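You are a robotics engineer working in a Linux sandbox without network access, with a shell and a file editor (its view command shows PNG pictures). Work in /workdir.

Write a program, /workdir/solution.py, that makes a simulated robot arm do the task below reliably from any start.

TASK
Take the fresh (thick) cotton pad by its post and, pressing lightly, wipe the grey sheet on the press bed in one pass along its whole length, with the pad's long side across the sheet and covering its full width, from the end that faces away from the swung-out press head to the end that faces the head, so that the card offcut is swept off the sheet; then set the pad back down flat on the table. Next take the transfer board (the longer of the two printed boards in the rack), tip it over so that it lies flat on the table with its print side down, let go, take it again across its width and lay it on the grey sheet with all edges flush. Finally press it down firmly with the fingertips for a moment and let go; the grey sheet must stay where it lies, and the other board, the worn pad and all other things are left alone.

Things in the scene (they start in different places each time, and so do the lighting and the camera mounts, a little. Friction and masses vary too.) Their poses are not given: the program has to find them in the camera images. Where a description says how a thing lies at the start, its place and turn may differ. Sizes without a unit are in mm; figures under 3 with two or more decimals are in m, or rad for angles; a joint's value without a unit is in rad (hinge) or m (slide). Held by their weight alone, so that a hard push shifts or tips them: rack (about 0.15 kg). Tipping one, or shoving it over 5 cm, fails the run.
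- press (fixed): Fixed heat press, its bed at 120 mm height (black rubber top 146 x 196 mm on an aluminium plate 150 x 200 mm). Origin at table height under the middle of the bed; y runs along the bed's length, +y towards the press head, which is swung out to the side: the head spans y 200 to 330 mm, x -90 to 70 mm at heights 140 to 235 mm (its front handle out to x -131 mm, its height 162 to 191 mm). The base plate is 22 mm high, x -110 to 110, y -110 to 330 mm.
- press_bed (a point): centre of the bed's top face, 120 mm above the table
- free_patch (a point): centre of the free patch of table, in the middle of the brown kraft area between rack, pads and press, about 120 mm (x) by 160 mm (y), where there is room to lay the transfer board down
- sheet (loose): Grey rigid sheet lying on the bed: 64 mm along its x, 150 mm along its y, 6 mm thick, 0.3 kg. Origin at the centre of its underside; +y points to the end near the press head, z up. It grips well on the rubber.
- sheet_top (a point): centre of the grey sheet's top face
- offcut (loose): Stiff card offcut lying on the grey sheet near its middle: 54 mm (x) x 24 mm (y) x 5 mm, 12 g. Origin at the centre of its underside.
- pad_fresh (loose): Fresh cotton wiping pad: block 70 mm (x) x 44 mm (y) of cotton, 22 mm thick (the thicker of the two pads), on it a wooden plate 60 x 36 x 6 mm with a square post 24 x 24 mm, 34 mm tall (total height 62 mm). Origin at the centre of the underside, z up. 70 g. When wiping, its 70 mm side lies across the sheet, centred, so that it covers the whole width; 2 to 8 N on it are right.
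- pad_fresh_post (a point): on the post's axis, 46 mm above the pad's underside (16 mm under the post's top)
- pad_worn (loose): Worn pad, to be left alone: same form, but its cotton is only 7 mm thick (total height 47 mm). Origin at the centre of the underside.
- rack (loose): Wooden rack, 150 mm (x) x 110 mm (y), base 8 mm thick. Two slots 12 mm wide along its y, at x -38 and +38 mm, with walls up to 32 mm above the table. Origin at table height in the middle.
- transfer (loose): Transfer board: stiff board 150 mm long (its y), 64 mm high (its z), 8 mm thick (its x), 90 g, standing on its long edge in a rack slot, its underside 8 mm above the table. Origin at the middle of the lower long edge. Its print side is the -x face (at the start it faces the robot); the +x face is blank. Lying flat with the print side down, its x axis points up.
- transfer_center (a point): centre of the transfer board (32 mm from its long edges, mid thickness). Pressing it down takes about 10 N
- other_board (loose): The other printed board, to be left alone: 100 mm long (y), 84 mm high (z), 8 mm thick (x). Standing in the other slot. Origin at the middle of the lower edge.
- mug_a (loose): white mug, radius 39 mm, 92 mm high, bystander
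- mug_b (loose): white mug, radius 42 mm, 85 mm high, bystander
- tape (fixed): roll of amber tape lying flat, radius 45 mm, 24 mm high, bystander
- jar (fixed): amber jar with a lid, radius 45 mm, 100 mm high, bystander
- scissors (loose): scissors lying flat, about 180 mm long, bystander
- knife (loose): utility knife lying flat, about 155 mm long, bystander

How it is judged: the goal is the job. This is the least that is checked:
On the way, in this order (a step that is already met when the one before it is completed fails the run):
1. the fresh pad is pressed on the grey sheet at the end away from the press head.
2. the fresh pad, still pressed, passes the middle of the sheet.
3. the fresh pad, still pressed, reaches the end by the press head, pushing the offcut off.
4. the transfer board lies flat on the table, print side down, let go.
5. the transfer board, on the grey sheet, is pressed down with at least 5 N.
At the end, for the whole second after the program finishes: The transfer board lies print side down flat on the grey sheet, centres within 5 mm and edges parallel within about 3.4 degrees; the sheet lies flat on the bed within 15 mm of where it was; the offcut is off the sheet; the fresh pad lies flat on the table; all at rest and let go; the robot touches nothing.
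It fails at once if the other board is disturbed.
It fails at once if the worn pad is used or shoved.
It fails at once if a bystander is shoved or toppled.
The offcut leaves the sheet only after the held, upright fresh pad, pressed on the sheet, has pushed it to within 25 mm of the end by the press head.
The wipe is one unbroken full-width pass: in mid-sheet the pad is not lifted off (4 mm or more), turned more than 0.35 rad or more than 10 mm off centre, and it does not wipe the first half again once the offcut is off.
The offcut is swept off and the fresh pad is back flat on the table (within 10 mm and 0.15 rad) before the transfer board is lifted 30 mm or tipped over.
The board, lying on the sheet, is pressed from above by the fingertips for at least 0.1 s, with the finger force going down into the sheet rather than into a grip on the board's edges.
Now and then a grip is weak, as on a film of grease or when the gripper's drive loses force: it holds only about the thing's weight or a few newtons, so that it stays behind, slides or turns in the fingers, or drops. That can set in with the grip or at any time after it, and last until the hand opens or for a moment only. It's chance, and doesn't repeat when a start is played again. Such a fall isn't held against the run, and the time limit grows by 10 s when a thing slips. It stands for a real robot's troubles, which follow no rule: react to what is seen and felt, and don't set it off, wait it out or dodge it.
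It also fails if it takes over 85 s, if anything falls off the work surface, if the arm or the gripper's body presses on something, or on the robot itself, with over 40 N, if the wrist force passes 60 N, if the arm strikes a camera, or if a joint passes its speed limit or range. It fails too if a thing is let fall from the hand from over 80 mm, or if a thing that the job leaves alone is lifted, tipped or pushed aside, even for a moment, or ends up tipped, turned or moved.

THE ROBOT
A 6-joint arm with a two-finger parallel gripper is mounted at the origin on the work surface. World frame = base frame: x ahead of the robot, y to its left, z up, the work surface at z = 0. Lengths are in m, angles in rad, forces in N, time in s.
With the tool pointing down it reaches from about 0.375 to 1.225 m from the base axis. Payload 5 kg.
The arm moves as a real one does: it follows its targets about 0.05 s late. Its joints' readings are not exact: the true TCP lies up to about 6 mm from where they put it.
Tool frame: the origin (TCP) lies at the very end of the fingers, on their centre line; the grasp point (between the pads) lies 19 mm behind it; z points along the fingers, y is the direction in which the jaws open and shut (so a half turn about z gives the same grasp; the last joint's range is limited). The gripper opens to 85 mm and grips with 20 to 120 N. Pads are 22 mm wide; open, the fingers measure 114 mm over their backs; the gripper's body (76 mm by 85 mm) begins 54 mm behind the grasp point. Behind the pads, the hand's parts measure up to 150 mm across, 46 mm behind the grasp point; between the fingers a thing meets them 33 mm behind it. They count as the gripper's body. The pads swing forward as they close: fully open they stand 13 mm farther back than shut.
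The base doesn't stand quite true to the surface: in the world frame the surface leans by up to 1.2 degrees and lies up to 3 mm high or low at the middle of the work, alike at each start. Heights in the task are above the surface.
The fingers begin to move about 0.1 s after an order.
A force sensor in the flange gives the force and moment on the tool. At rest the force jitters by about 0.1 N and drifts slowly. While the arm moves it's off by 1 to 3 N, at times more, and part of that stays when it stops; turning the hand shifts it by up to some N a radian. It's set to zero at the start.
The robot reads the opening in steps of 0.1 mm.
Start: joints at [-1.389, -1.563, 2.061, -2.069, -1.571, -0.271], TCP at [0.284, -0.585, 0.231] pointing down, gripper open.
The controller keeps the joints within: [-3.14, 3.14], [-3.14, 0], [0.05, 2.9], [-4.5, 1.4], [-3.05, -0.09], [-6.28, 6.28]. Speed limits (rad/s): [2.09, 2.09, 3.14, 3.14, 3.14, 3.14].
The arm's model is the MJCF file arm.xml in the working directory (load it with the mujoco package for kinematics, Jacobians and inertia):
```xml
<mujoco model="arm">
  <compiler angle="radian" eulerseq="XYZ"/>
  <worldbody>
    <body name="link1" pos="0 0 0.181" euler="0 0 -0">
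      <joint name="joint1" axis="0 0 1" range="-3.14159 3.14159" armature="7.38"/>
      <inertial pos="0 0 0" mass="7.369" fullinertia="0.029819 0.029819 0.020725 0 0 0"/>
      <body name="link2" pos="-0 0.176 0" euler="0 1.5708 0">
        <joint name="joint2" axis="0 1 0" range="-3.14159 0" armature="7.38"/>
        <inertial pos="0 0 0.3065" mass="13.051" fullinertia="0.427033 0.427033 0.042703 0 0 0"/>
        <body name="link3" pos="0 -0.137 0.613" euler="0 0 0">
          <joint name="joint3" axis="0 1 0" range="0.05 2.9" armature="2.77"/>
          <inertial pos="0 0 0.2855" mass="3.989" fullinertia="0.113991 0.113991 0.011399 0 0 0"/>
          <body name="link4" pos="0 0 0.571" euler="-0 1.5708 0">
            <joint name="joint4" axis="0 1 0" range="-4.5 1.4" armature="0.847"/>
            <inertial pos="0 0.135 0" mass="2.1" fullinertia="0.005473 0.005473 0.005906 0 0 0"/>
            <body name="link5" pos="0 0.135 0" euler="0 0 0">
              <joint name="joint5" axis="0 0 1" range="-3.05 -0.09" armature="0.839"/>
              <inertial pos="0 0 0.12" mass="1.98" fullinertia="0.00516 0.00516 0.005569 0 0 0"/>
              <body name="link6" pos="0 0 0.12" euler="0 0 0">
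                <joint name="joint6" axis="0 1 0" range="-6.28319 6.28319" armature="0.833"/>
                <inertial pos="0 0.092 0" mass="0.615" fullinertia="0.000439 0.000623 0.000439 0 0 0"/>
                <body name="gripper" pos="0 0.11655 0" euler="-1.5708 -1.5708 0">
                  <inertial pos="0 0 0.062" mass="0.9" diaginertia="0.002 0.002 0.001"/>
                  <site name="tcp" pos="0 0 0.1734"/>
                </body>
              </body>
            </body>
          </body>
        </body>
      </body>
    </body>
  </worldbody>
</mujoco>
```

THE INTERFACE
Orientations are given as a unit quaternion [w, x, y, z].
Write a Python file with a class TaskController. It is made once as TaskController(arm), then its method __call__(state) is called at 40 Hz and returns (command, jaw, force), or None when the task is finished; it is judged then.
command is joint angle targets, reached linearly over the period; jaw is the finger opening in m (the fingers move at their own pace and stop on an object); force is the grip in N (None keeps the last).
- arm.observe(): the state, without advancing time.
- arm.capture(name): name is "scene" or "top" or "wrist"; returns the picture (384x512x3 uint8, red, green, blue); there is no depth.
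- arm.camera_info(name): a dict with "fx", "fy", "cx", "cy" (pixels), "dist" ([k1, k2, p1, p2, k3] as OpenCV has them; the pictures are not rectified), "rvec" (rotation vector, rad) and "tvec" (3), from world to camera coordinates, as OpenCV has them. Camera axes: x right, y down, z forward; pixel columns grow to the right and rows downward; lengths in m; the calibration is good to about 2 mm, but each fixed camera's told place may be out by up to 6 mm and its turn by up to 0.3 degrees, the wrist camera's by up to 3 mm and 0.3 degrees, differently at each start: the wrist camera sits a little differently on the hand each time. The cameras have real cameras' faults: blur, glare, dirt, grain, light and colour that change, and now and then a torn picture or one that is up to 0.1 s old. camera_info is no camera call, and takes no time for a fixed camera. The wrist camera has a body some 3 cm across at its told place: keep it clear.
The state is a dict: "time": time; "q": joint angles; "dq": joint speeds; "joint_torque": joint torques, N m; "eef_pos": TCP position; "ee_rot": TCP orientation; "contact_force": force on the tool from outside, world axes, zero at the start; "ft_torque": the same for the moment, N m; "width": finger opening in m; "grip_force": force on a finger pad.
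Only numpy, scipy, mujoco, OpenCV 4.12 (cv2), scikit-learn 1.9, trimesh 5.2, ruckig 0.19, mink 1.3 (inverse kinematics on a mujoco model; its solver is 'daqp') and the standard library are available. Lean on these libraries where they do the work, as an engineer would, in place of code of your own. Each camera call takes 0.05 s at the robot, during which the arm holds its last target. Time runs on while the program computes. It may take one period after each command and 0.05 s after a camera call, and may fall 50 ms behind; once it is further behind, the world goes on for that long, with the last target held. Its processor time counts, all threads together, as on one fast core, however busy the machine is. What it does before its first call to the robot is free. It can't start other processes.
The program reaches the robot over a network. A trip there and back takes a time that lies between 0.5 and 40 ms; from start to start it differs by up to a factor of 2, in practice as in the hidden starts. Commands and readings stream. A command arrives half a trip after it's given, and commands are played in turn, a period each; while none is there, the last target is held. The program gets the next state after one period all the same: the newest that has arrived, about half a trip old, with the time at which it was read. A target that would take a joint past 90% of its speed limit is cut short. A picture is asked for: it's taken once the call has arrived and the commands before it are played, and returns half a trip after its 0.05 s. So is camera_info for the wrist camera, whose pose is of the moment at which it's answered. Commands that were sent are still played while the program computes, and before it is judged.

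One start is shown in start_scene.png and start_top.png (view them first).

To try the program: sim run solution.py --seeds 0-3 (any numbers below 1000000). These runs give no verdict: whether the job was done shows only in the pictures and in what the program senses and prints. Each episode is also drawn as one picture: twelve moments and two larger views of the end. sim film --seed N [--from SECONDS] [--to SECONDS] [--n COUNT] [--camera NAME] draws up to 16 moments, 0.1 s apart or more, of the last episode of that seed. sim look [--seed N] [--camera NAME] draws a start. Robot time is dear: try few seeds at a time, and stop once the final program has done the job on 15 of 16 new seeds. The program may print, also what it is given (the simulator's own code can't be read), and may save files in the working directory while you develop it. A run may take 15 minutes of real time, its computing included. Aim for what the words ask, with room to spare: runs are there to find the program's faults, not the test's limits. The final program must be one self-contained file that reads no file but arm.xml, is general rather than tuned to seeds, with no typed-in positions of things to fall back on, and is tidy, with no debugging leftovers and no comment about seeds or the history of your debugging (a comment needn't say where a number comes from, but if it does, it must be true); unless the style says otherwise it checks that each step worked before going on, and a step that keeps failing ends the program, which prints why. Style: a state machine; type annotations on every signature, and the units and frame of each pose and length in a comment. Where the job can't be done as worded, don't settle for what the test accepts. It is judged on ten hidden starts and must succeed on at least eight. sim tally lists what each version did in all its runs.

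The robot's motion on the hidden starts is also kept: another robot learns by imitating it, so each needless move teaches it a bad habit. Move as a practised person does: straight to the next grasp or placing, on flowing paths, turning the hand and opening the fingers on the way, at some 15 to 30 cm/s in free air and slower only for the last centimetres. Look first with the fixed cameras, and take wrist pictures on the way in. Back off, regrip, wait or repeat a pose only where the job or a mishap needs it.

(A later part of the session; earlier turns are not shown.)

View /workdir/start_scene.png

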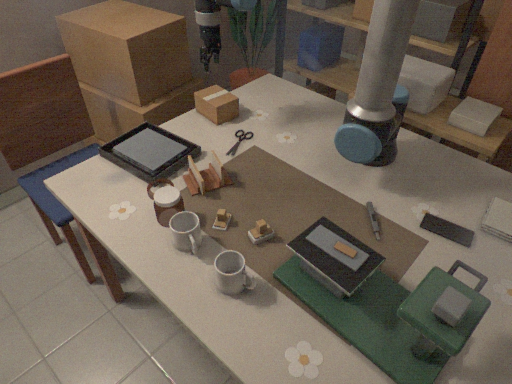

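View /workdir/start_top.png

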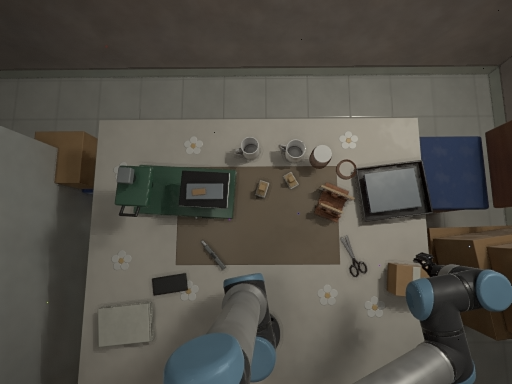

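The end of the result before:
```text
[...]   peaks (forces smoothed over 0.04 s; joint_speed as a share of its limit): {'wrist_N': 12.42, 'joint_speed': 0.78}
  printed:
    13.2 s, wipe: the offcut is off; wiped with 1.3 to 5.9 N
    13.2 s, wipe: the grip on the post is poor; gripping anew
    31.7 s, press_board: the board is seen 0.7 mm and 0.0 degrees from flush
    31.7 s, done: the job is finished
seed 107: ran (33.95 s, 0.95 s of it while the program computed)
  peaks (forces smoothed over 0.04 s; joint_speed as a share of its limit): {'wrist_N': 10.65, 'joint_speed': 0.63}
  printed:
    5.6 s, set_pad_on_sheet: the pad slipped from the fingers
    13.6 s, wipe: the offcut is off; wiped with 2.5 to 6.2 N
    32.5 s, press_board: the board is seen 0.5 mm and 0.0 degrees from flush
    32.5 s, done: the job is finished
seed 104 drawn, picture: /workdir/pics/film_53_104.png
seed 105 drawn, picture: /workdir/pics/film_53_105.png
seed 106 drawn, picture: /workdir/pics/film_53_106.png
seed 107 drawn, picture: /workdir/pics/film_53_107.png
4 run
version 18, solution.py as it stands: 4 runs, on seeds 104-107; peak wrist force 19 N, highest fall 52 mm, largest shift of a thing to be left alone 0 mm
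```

```bash
cd /workdir; sim film --seed 105 --from 6.5 --to 14 --n 16 --camera wrist; sim film --seed 106 --from 7.5 --to 15 --n 16 --camera wrist
```

View /workdir/pics/film_53_105.png

View /workdir/pics/film_53_106.png

```text
picture: /workdir/pics/part_5_105.png
picture: /workdir/pics/part_6_106.png
```

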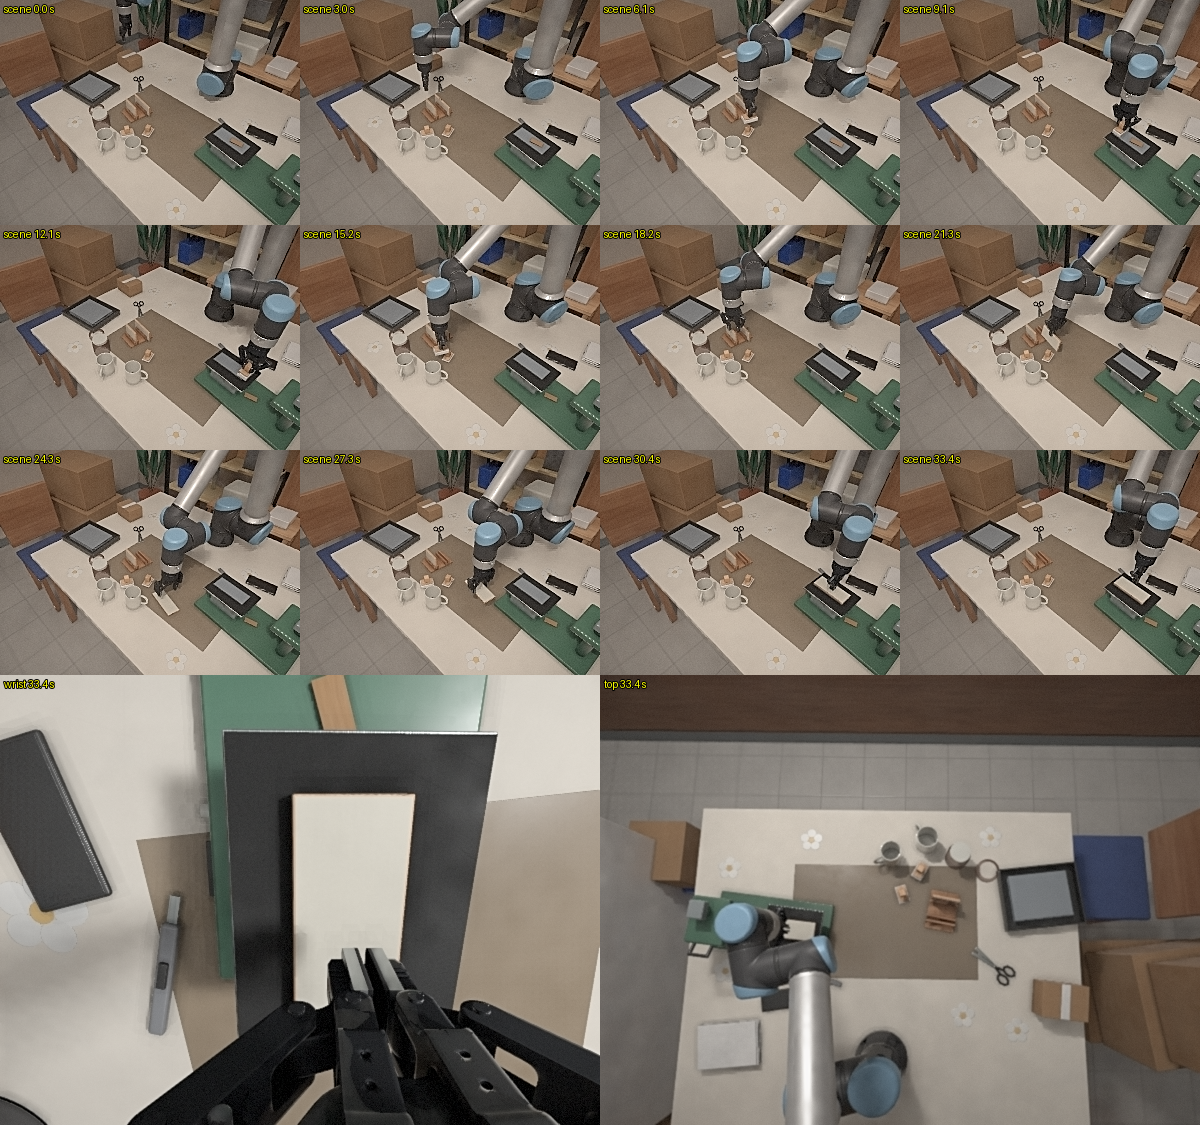

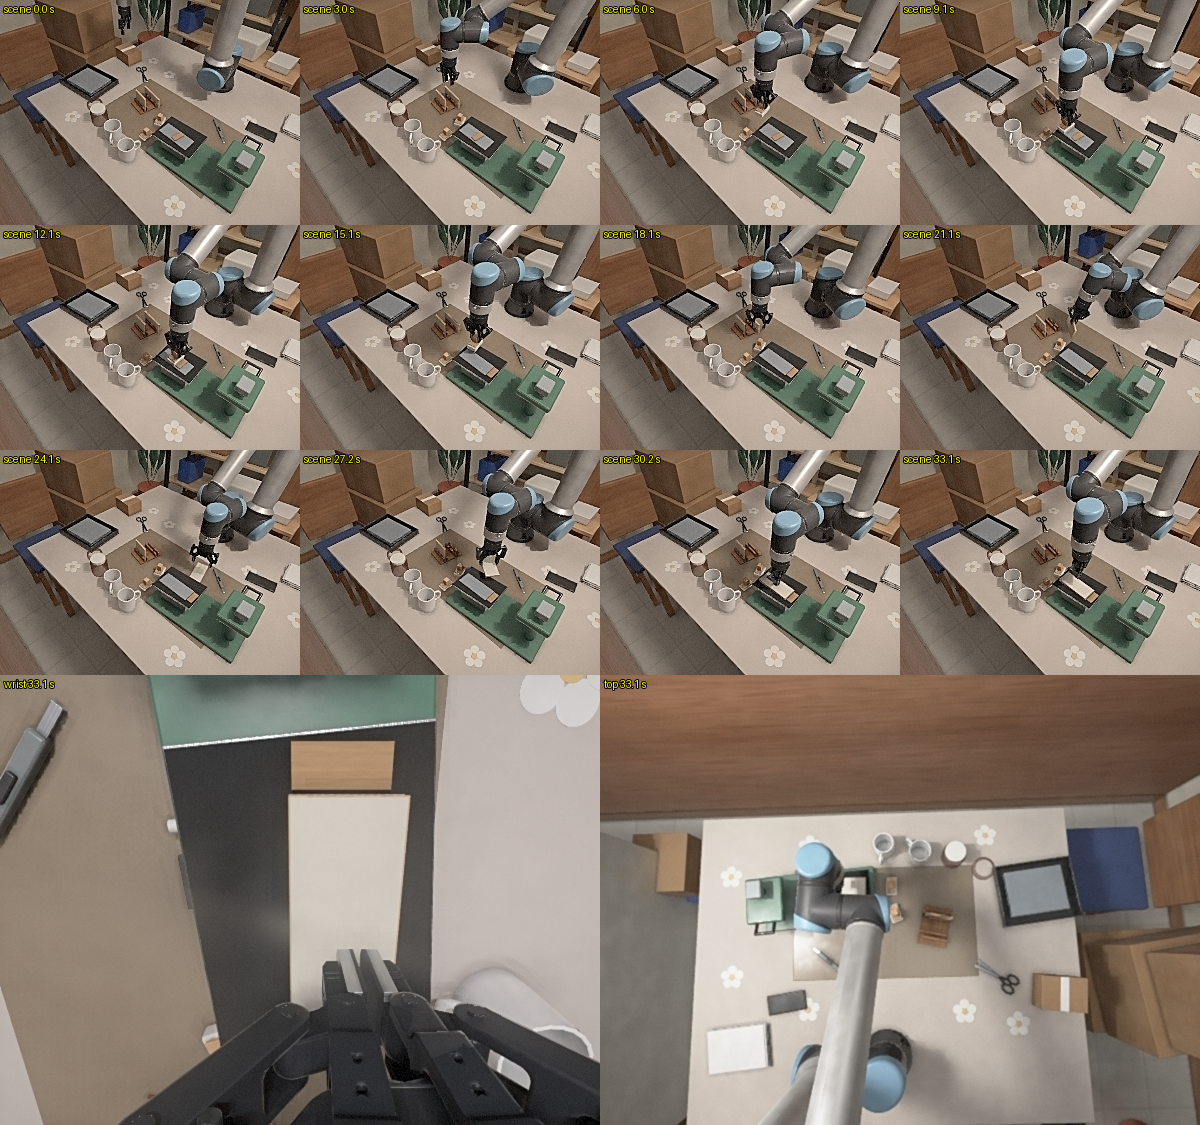

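View /workdir/pics/part_5_105.png

View /workdir/pics/part_6_106.png

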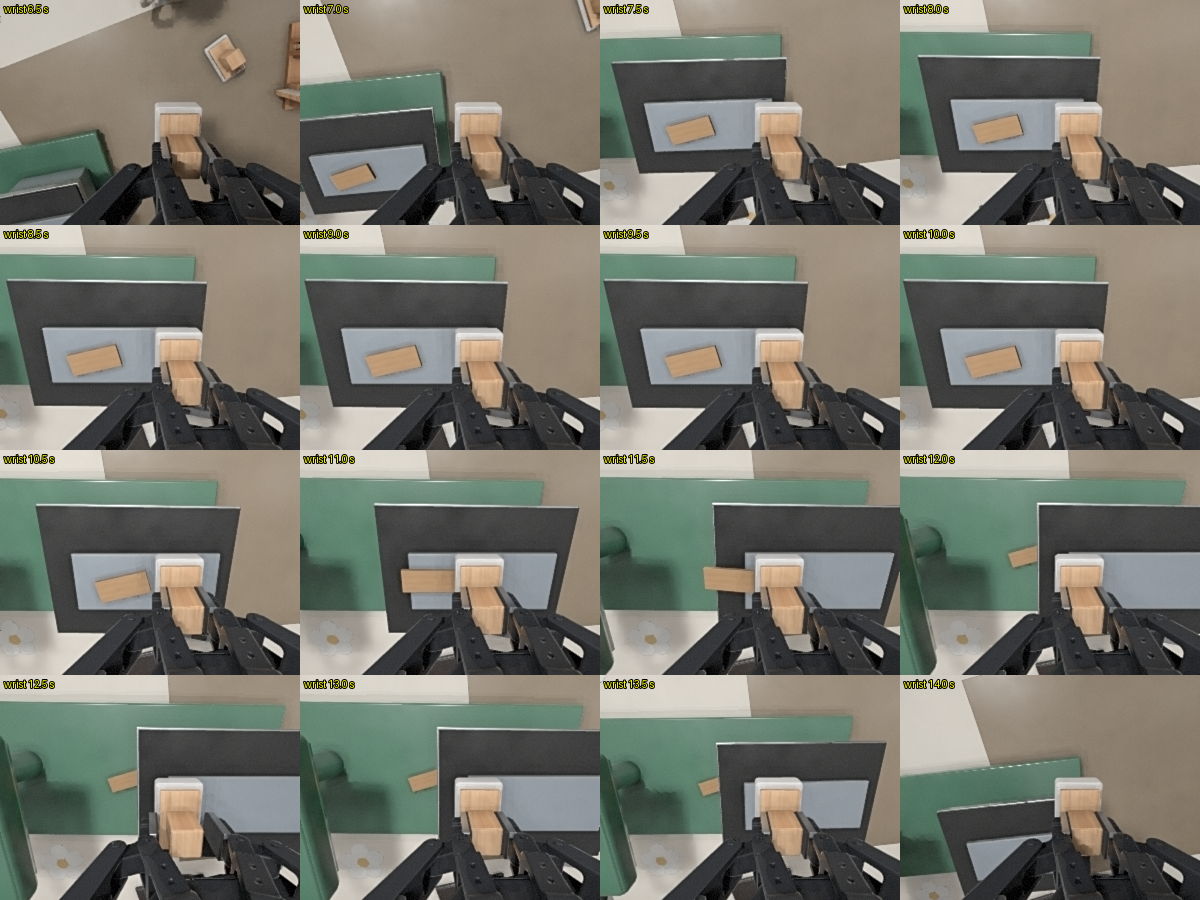

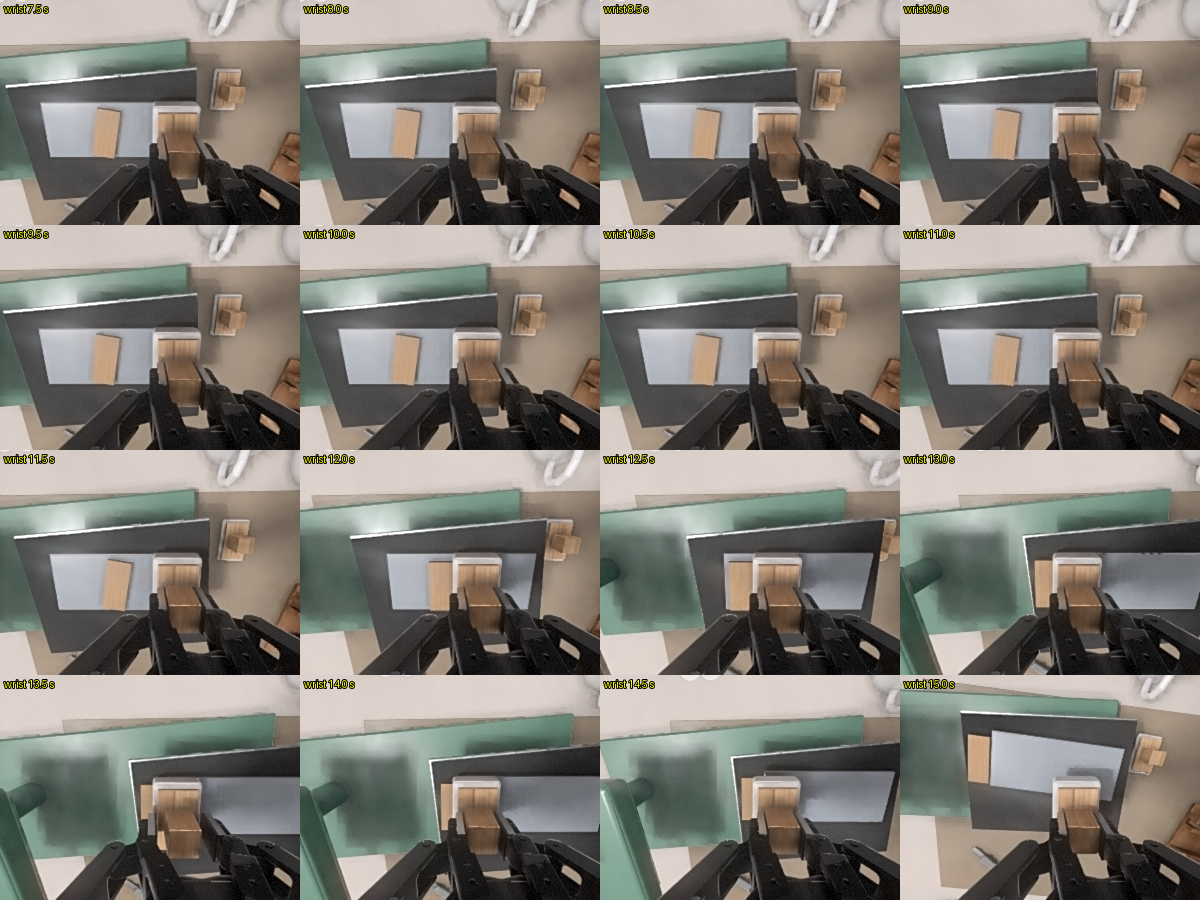

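```bash
cd /workdir; sim run solution.py --seeds 108-111; sim tally | tail -1
```

View /workdir/pics/film_53_104.png

View /workdir/pics/film_53_107.png

```text
seed 108: ran (30.82 s, 1.0 s of it while the program computed)
  peaks (forces smoothed over 0.04 s; joint_speed as a share of its limit): {'wrist_N': 19.27, 'joint_speed': 0.63}
  printed:
    11.1 s, wipe: the offcut is off; wiped with 2.3 to 7.1 N
    29.4 s, press_board: the board is seen 0.8 mm and 0.1 degrees from flush
    29.4 s, done: the job is finished
seed 109: ran (34.48 s, 1.04 s of it while the program computed)
  peaks (forces smoothed over 0.04 s; joint_speed as a share of its limit): {'wrist_N': 17.8, 'joint_speed': 0.65}
  printed:
    13.6 s, wipe: the offcut is off; wiped with -0.0 to 7.0 N
    13.6 s, wipe: the grip on the post is poor; gripping anew
    33.1 s, press_board: the board is seen 0.8 mm and 0.1 degrees from flush
    33.1 s, done: the job is finished
seed 110: ran (30.36 s, 1.01 s of it while the program computed)
  peaks (forces smoothed over 0.04 s; joint_speed as a share of its limit): {'wrist_N': 16.24, 'joint_speed': 0.61}
  printed:
    10.8 s, wipe: the offcut is off; wiped with 2.1 to 6.9 N
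    28.9 s, press_board: the board is seen 1.2 mm and 0.2 degrees from flush
    28.9 s, done: the job is finished
seed 111: ran (30.73 s, 1.01 s of it while the program computed)
  peaks (forces smoothed over 0.04 s; joint_speed as a share of its limit): {'wrist_N': 14.95, 'joint_speed': 0.58}
  printed:
    11.1 s, wipe: the offcut is off; wiped with 3.3 to 6.5 N
    29.4 s, press_board: the board is seen 1.0 mm and 0.1 degrees from flush
    29.4 s, done: the job is finished
seed 108 drawn, picture: /workdir/pics/film_57_108.png
seed 109 drawn, picture: /workdir/pics/film_57_109.png
seed 110 drawn, picture: /workdir/pics/film_57_110.png
seed 111 drawn, picture: /workdir/pics/film_57_111.png
4 run
version 18, solution.py as it stands: 8 runs, on seeds 104-111; peak wrist force 19 N, highest fall 56 mm, largest shift of a thing to be left alone 0 mm
```

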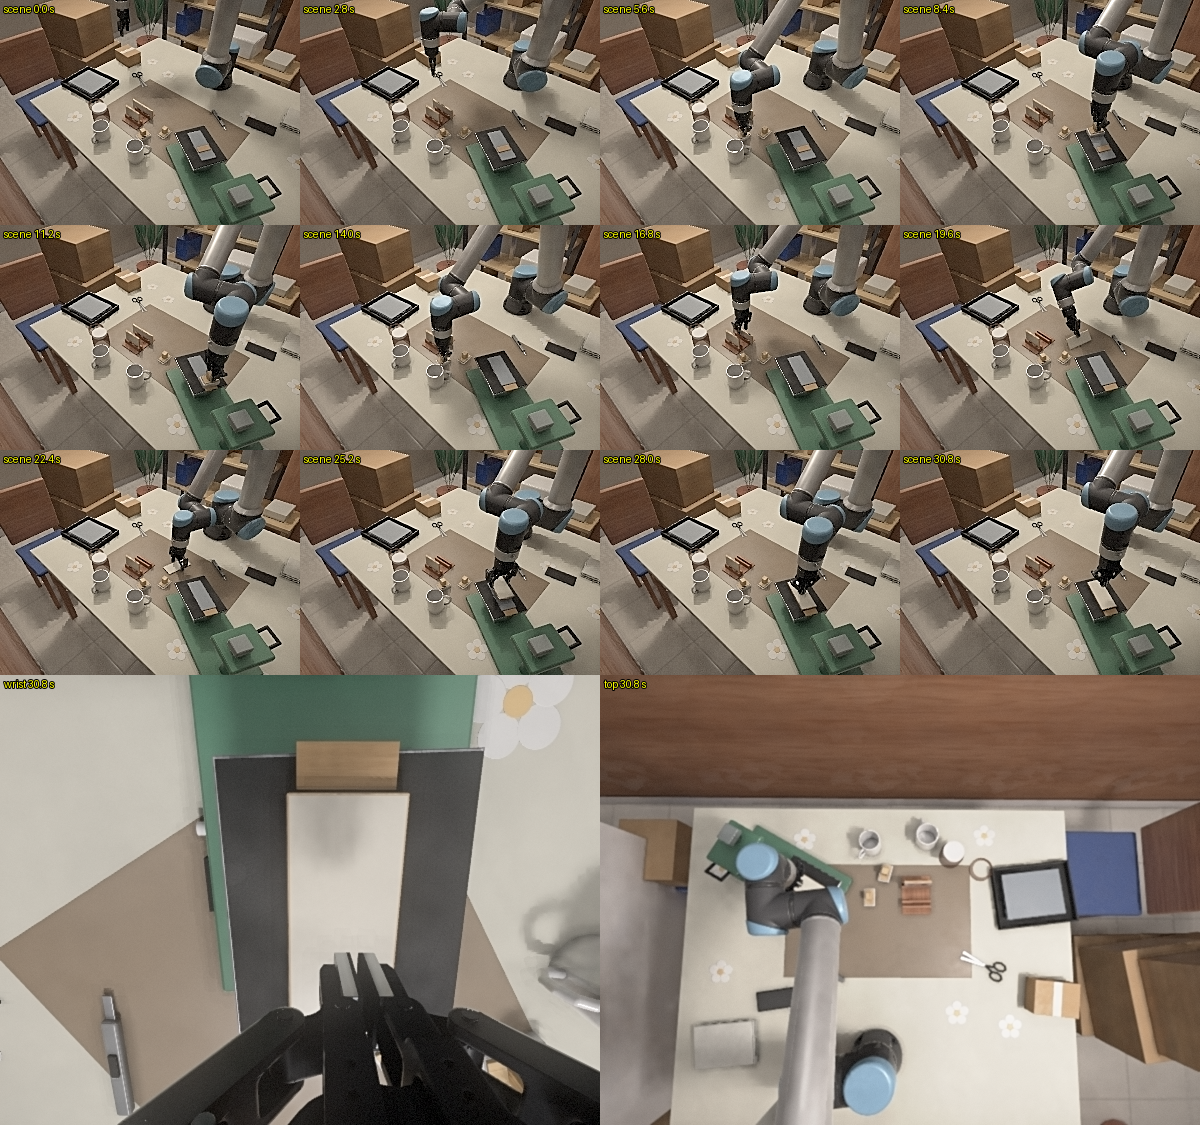

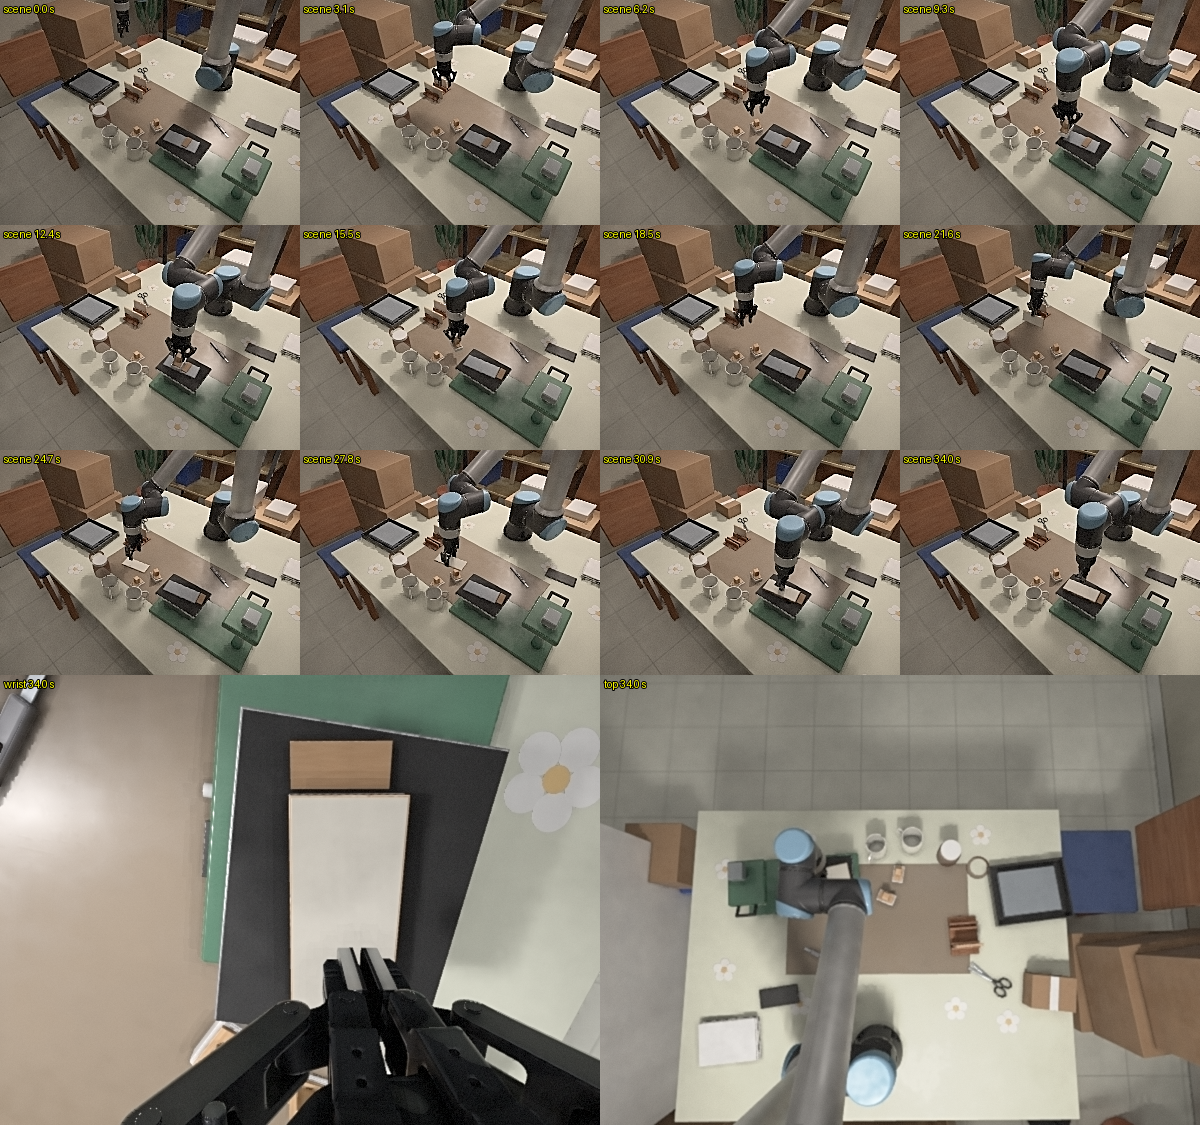

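```bash
cd /workdir; sim film --seed 109 --from 8 --to 15.5 --n 16 --camera wrist; python - <<'E'
import cv2,numpy as np
r=[]
for s in (108,109,110,111):
    im=cv2.imread(f'pics/film_57_{s}.png');r.append(cv2.resize(im,None,fx=.8,fy=.8,interpolation=cv2.INTER_AREA))
cv2.imwrite('pics/a.png',np.vstack([np.hstack(r[:2]),np.hstack(r[2:])]))
E
ls -t pics | head -3
```

View /workdir/pics/a.png

View /workdir/pics/part_7_109.png

```text
picture: /workdir/pics/part_7_109.png
a.png
part_7_109.png
film_57_111.png
```

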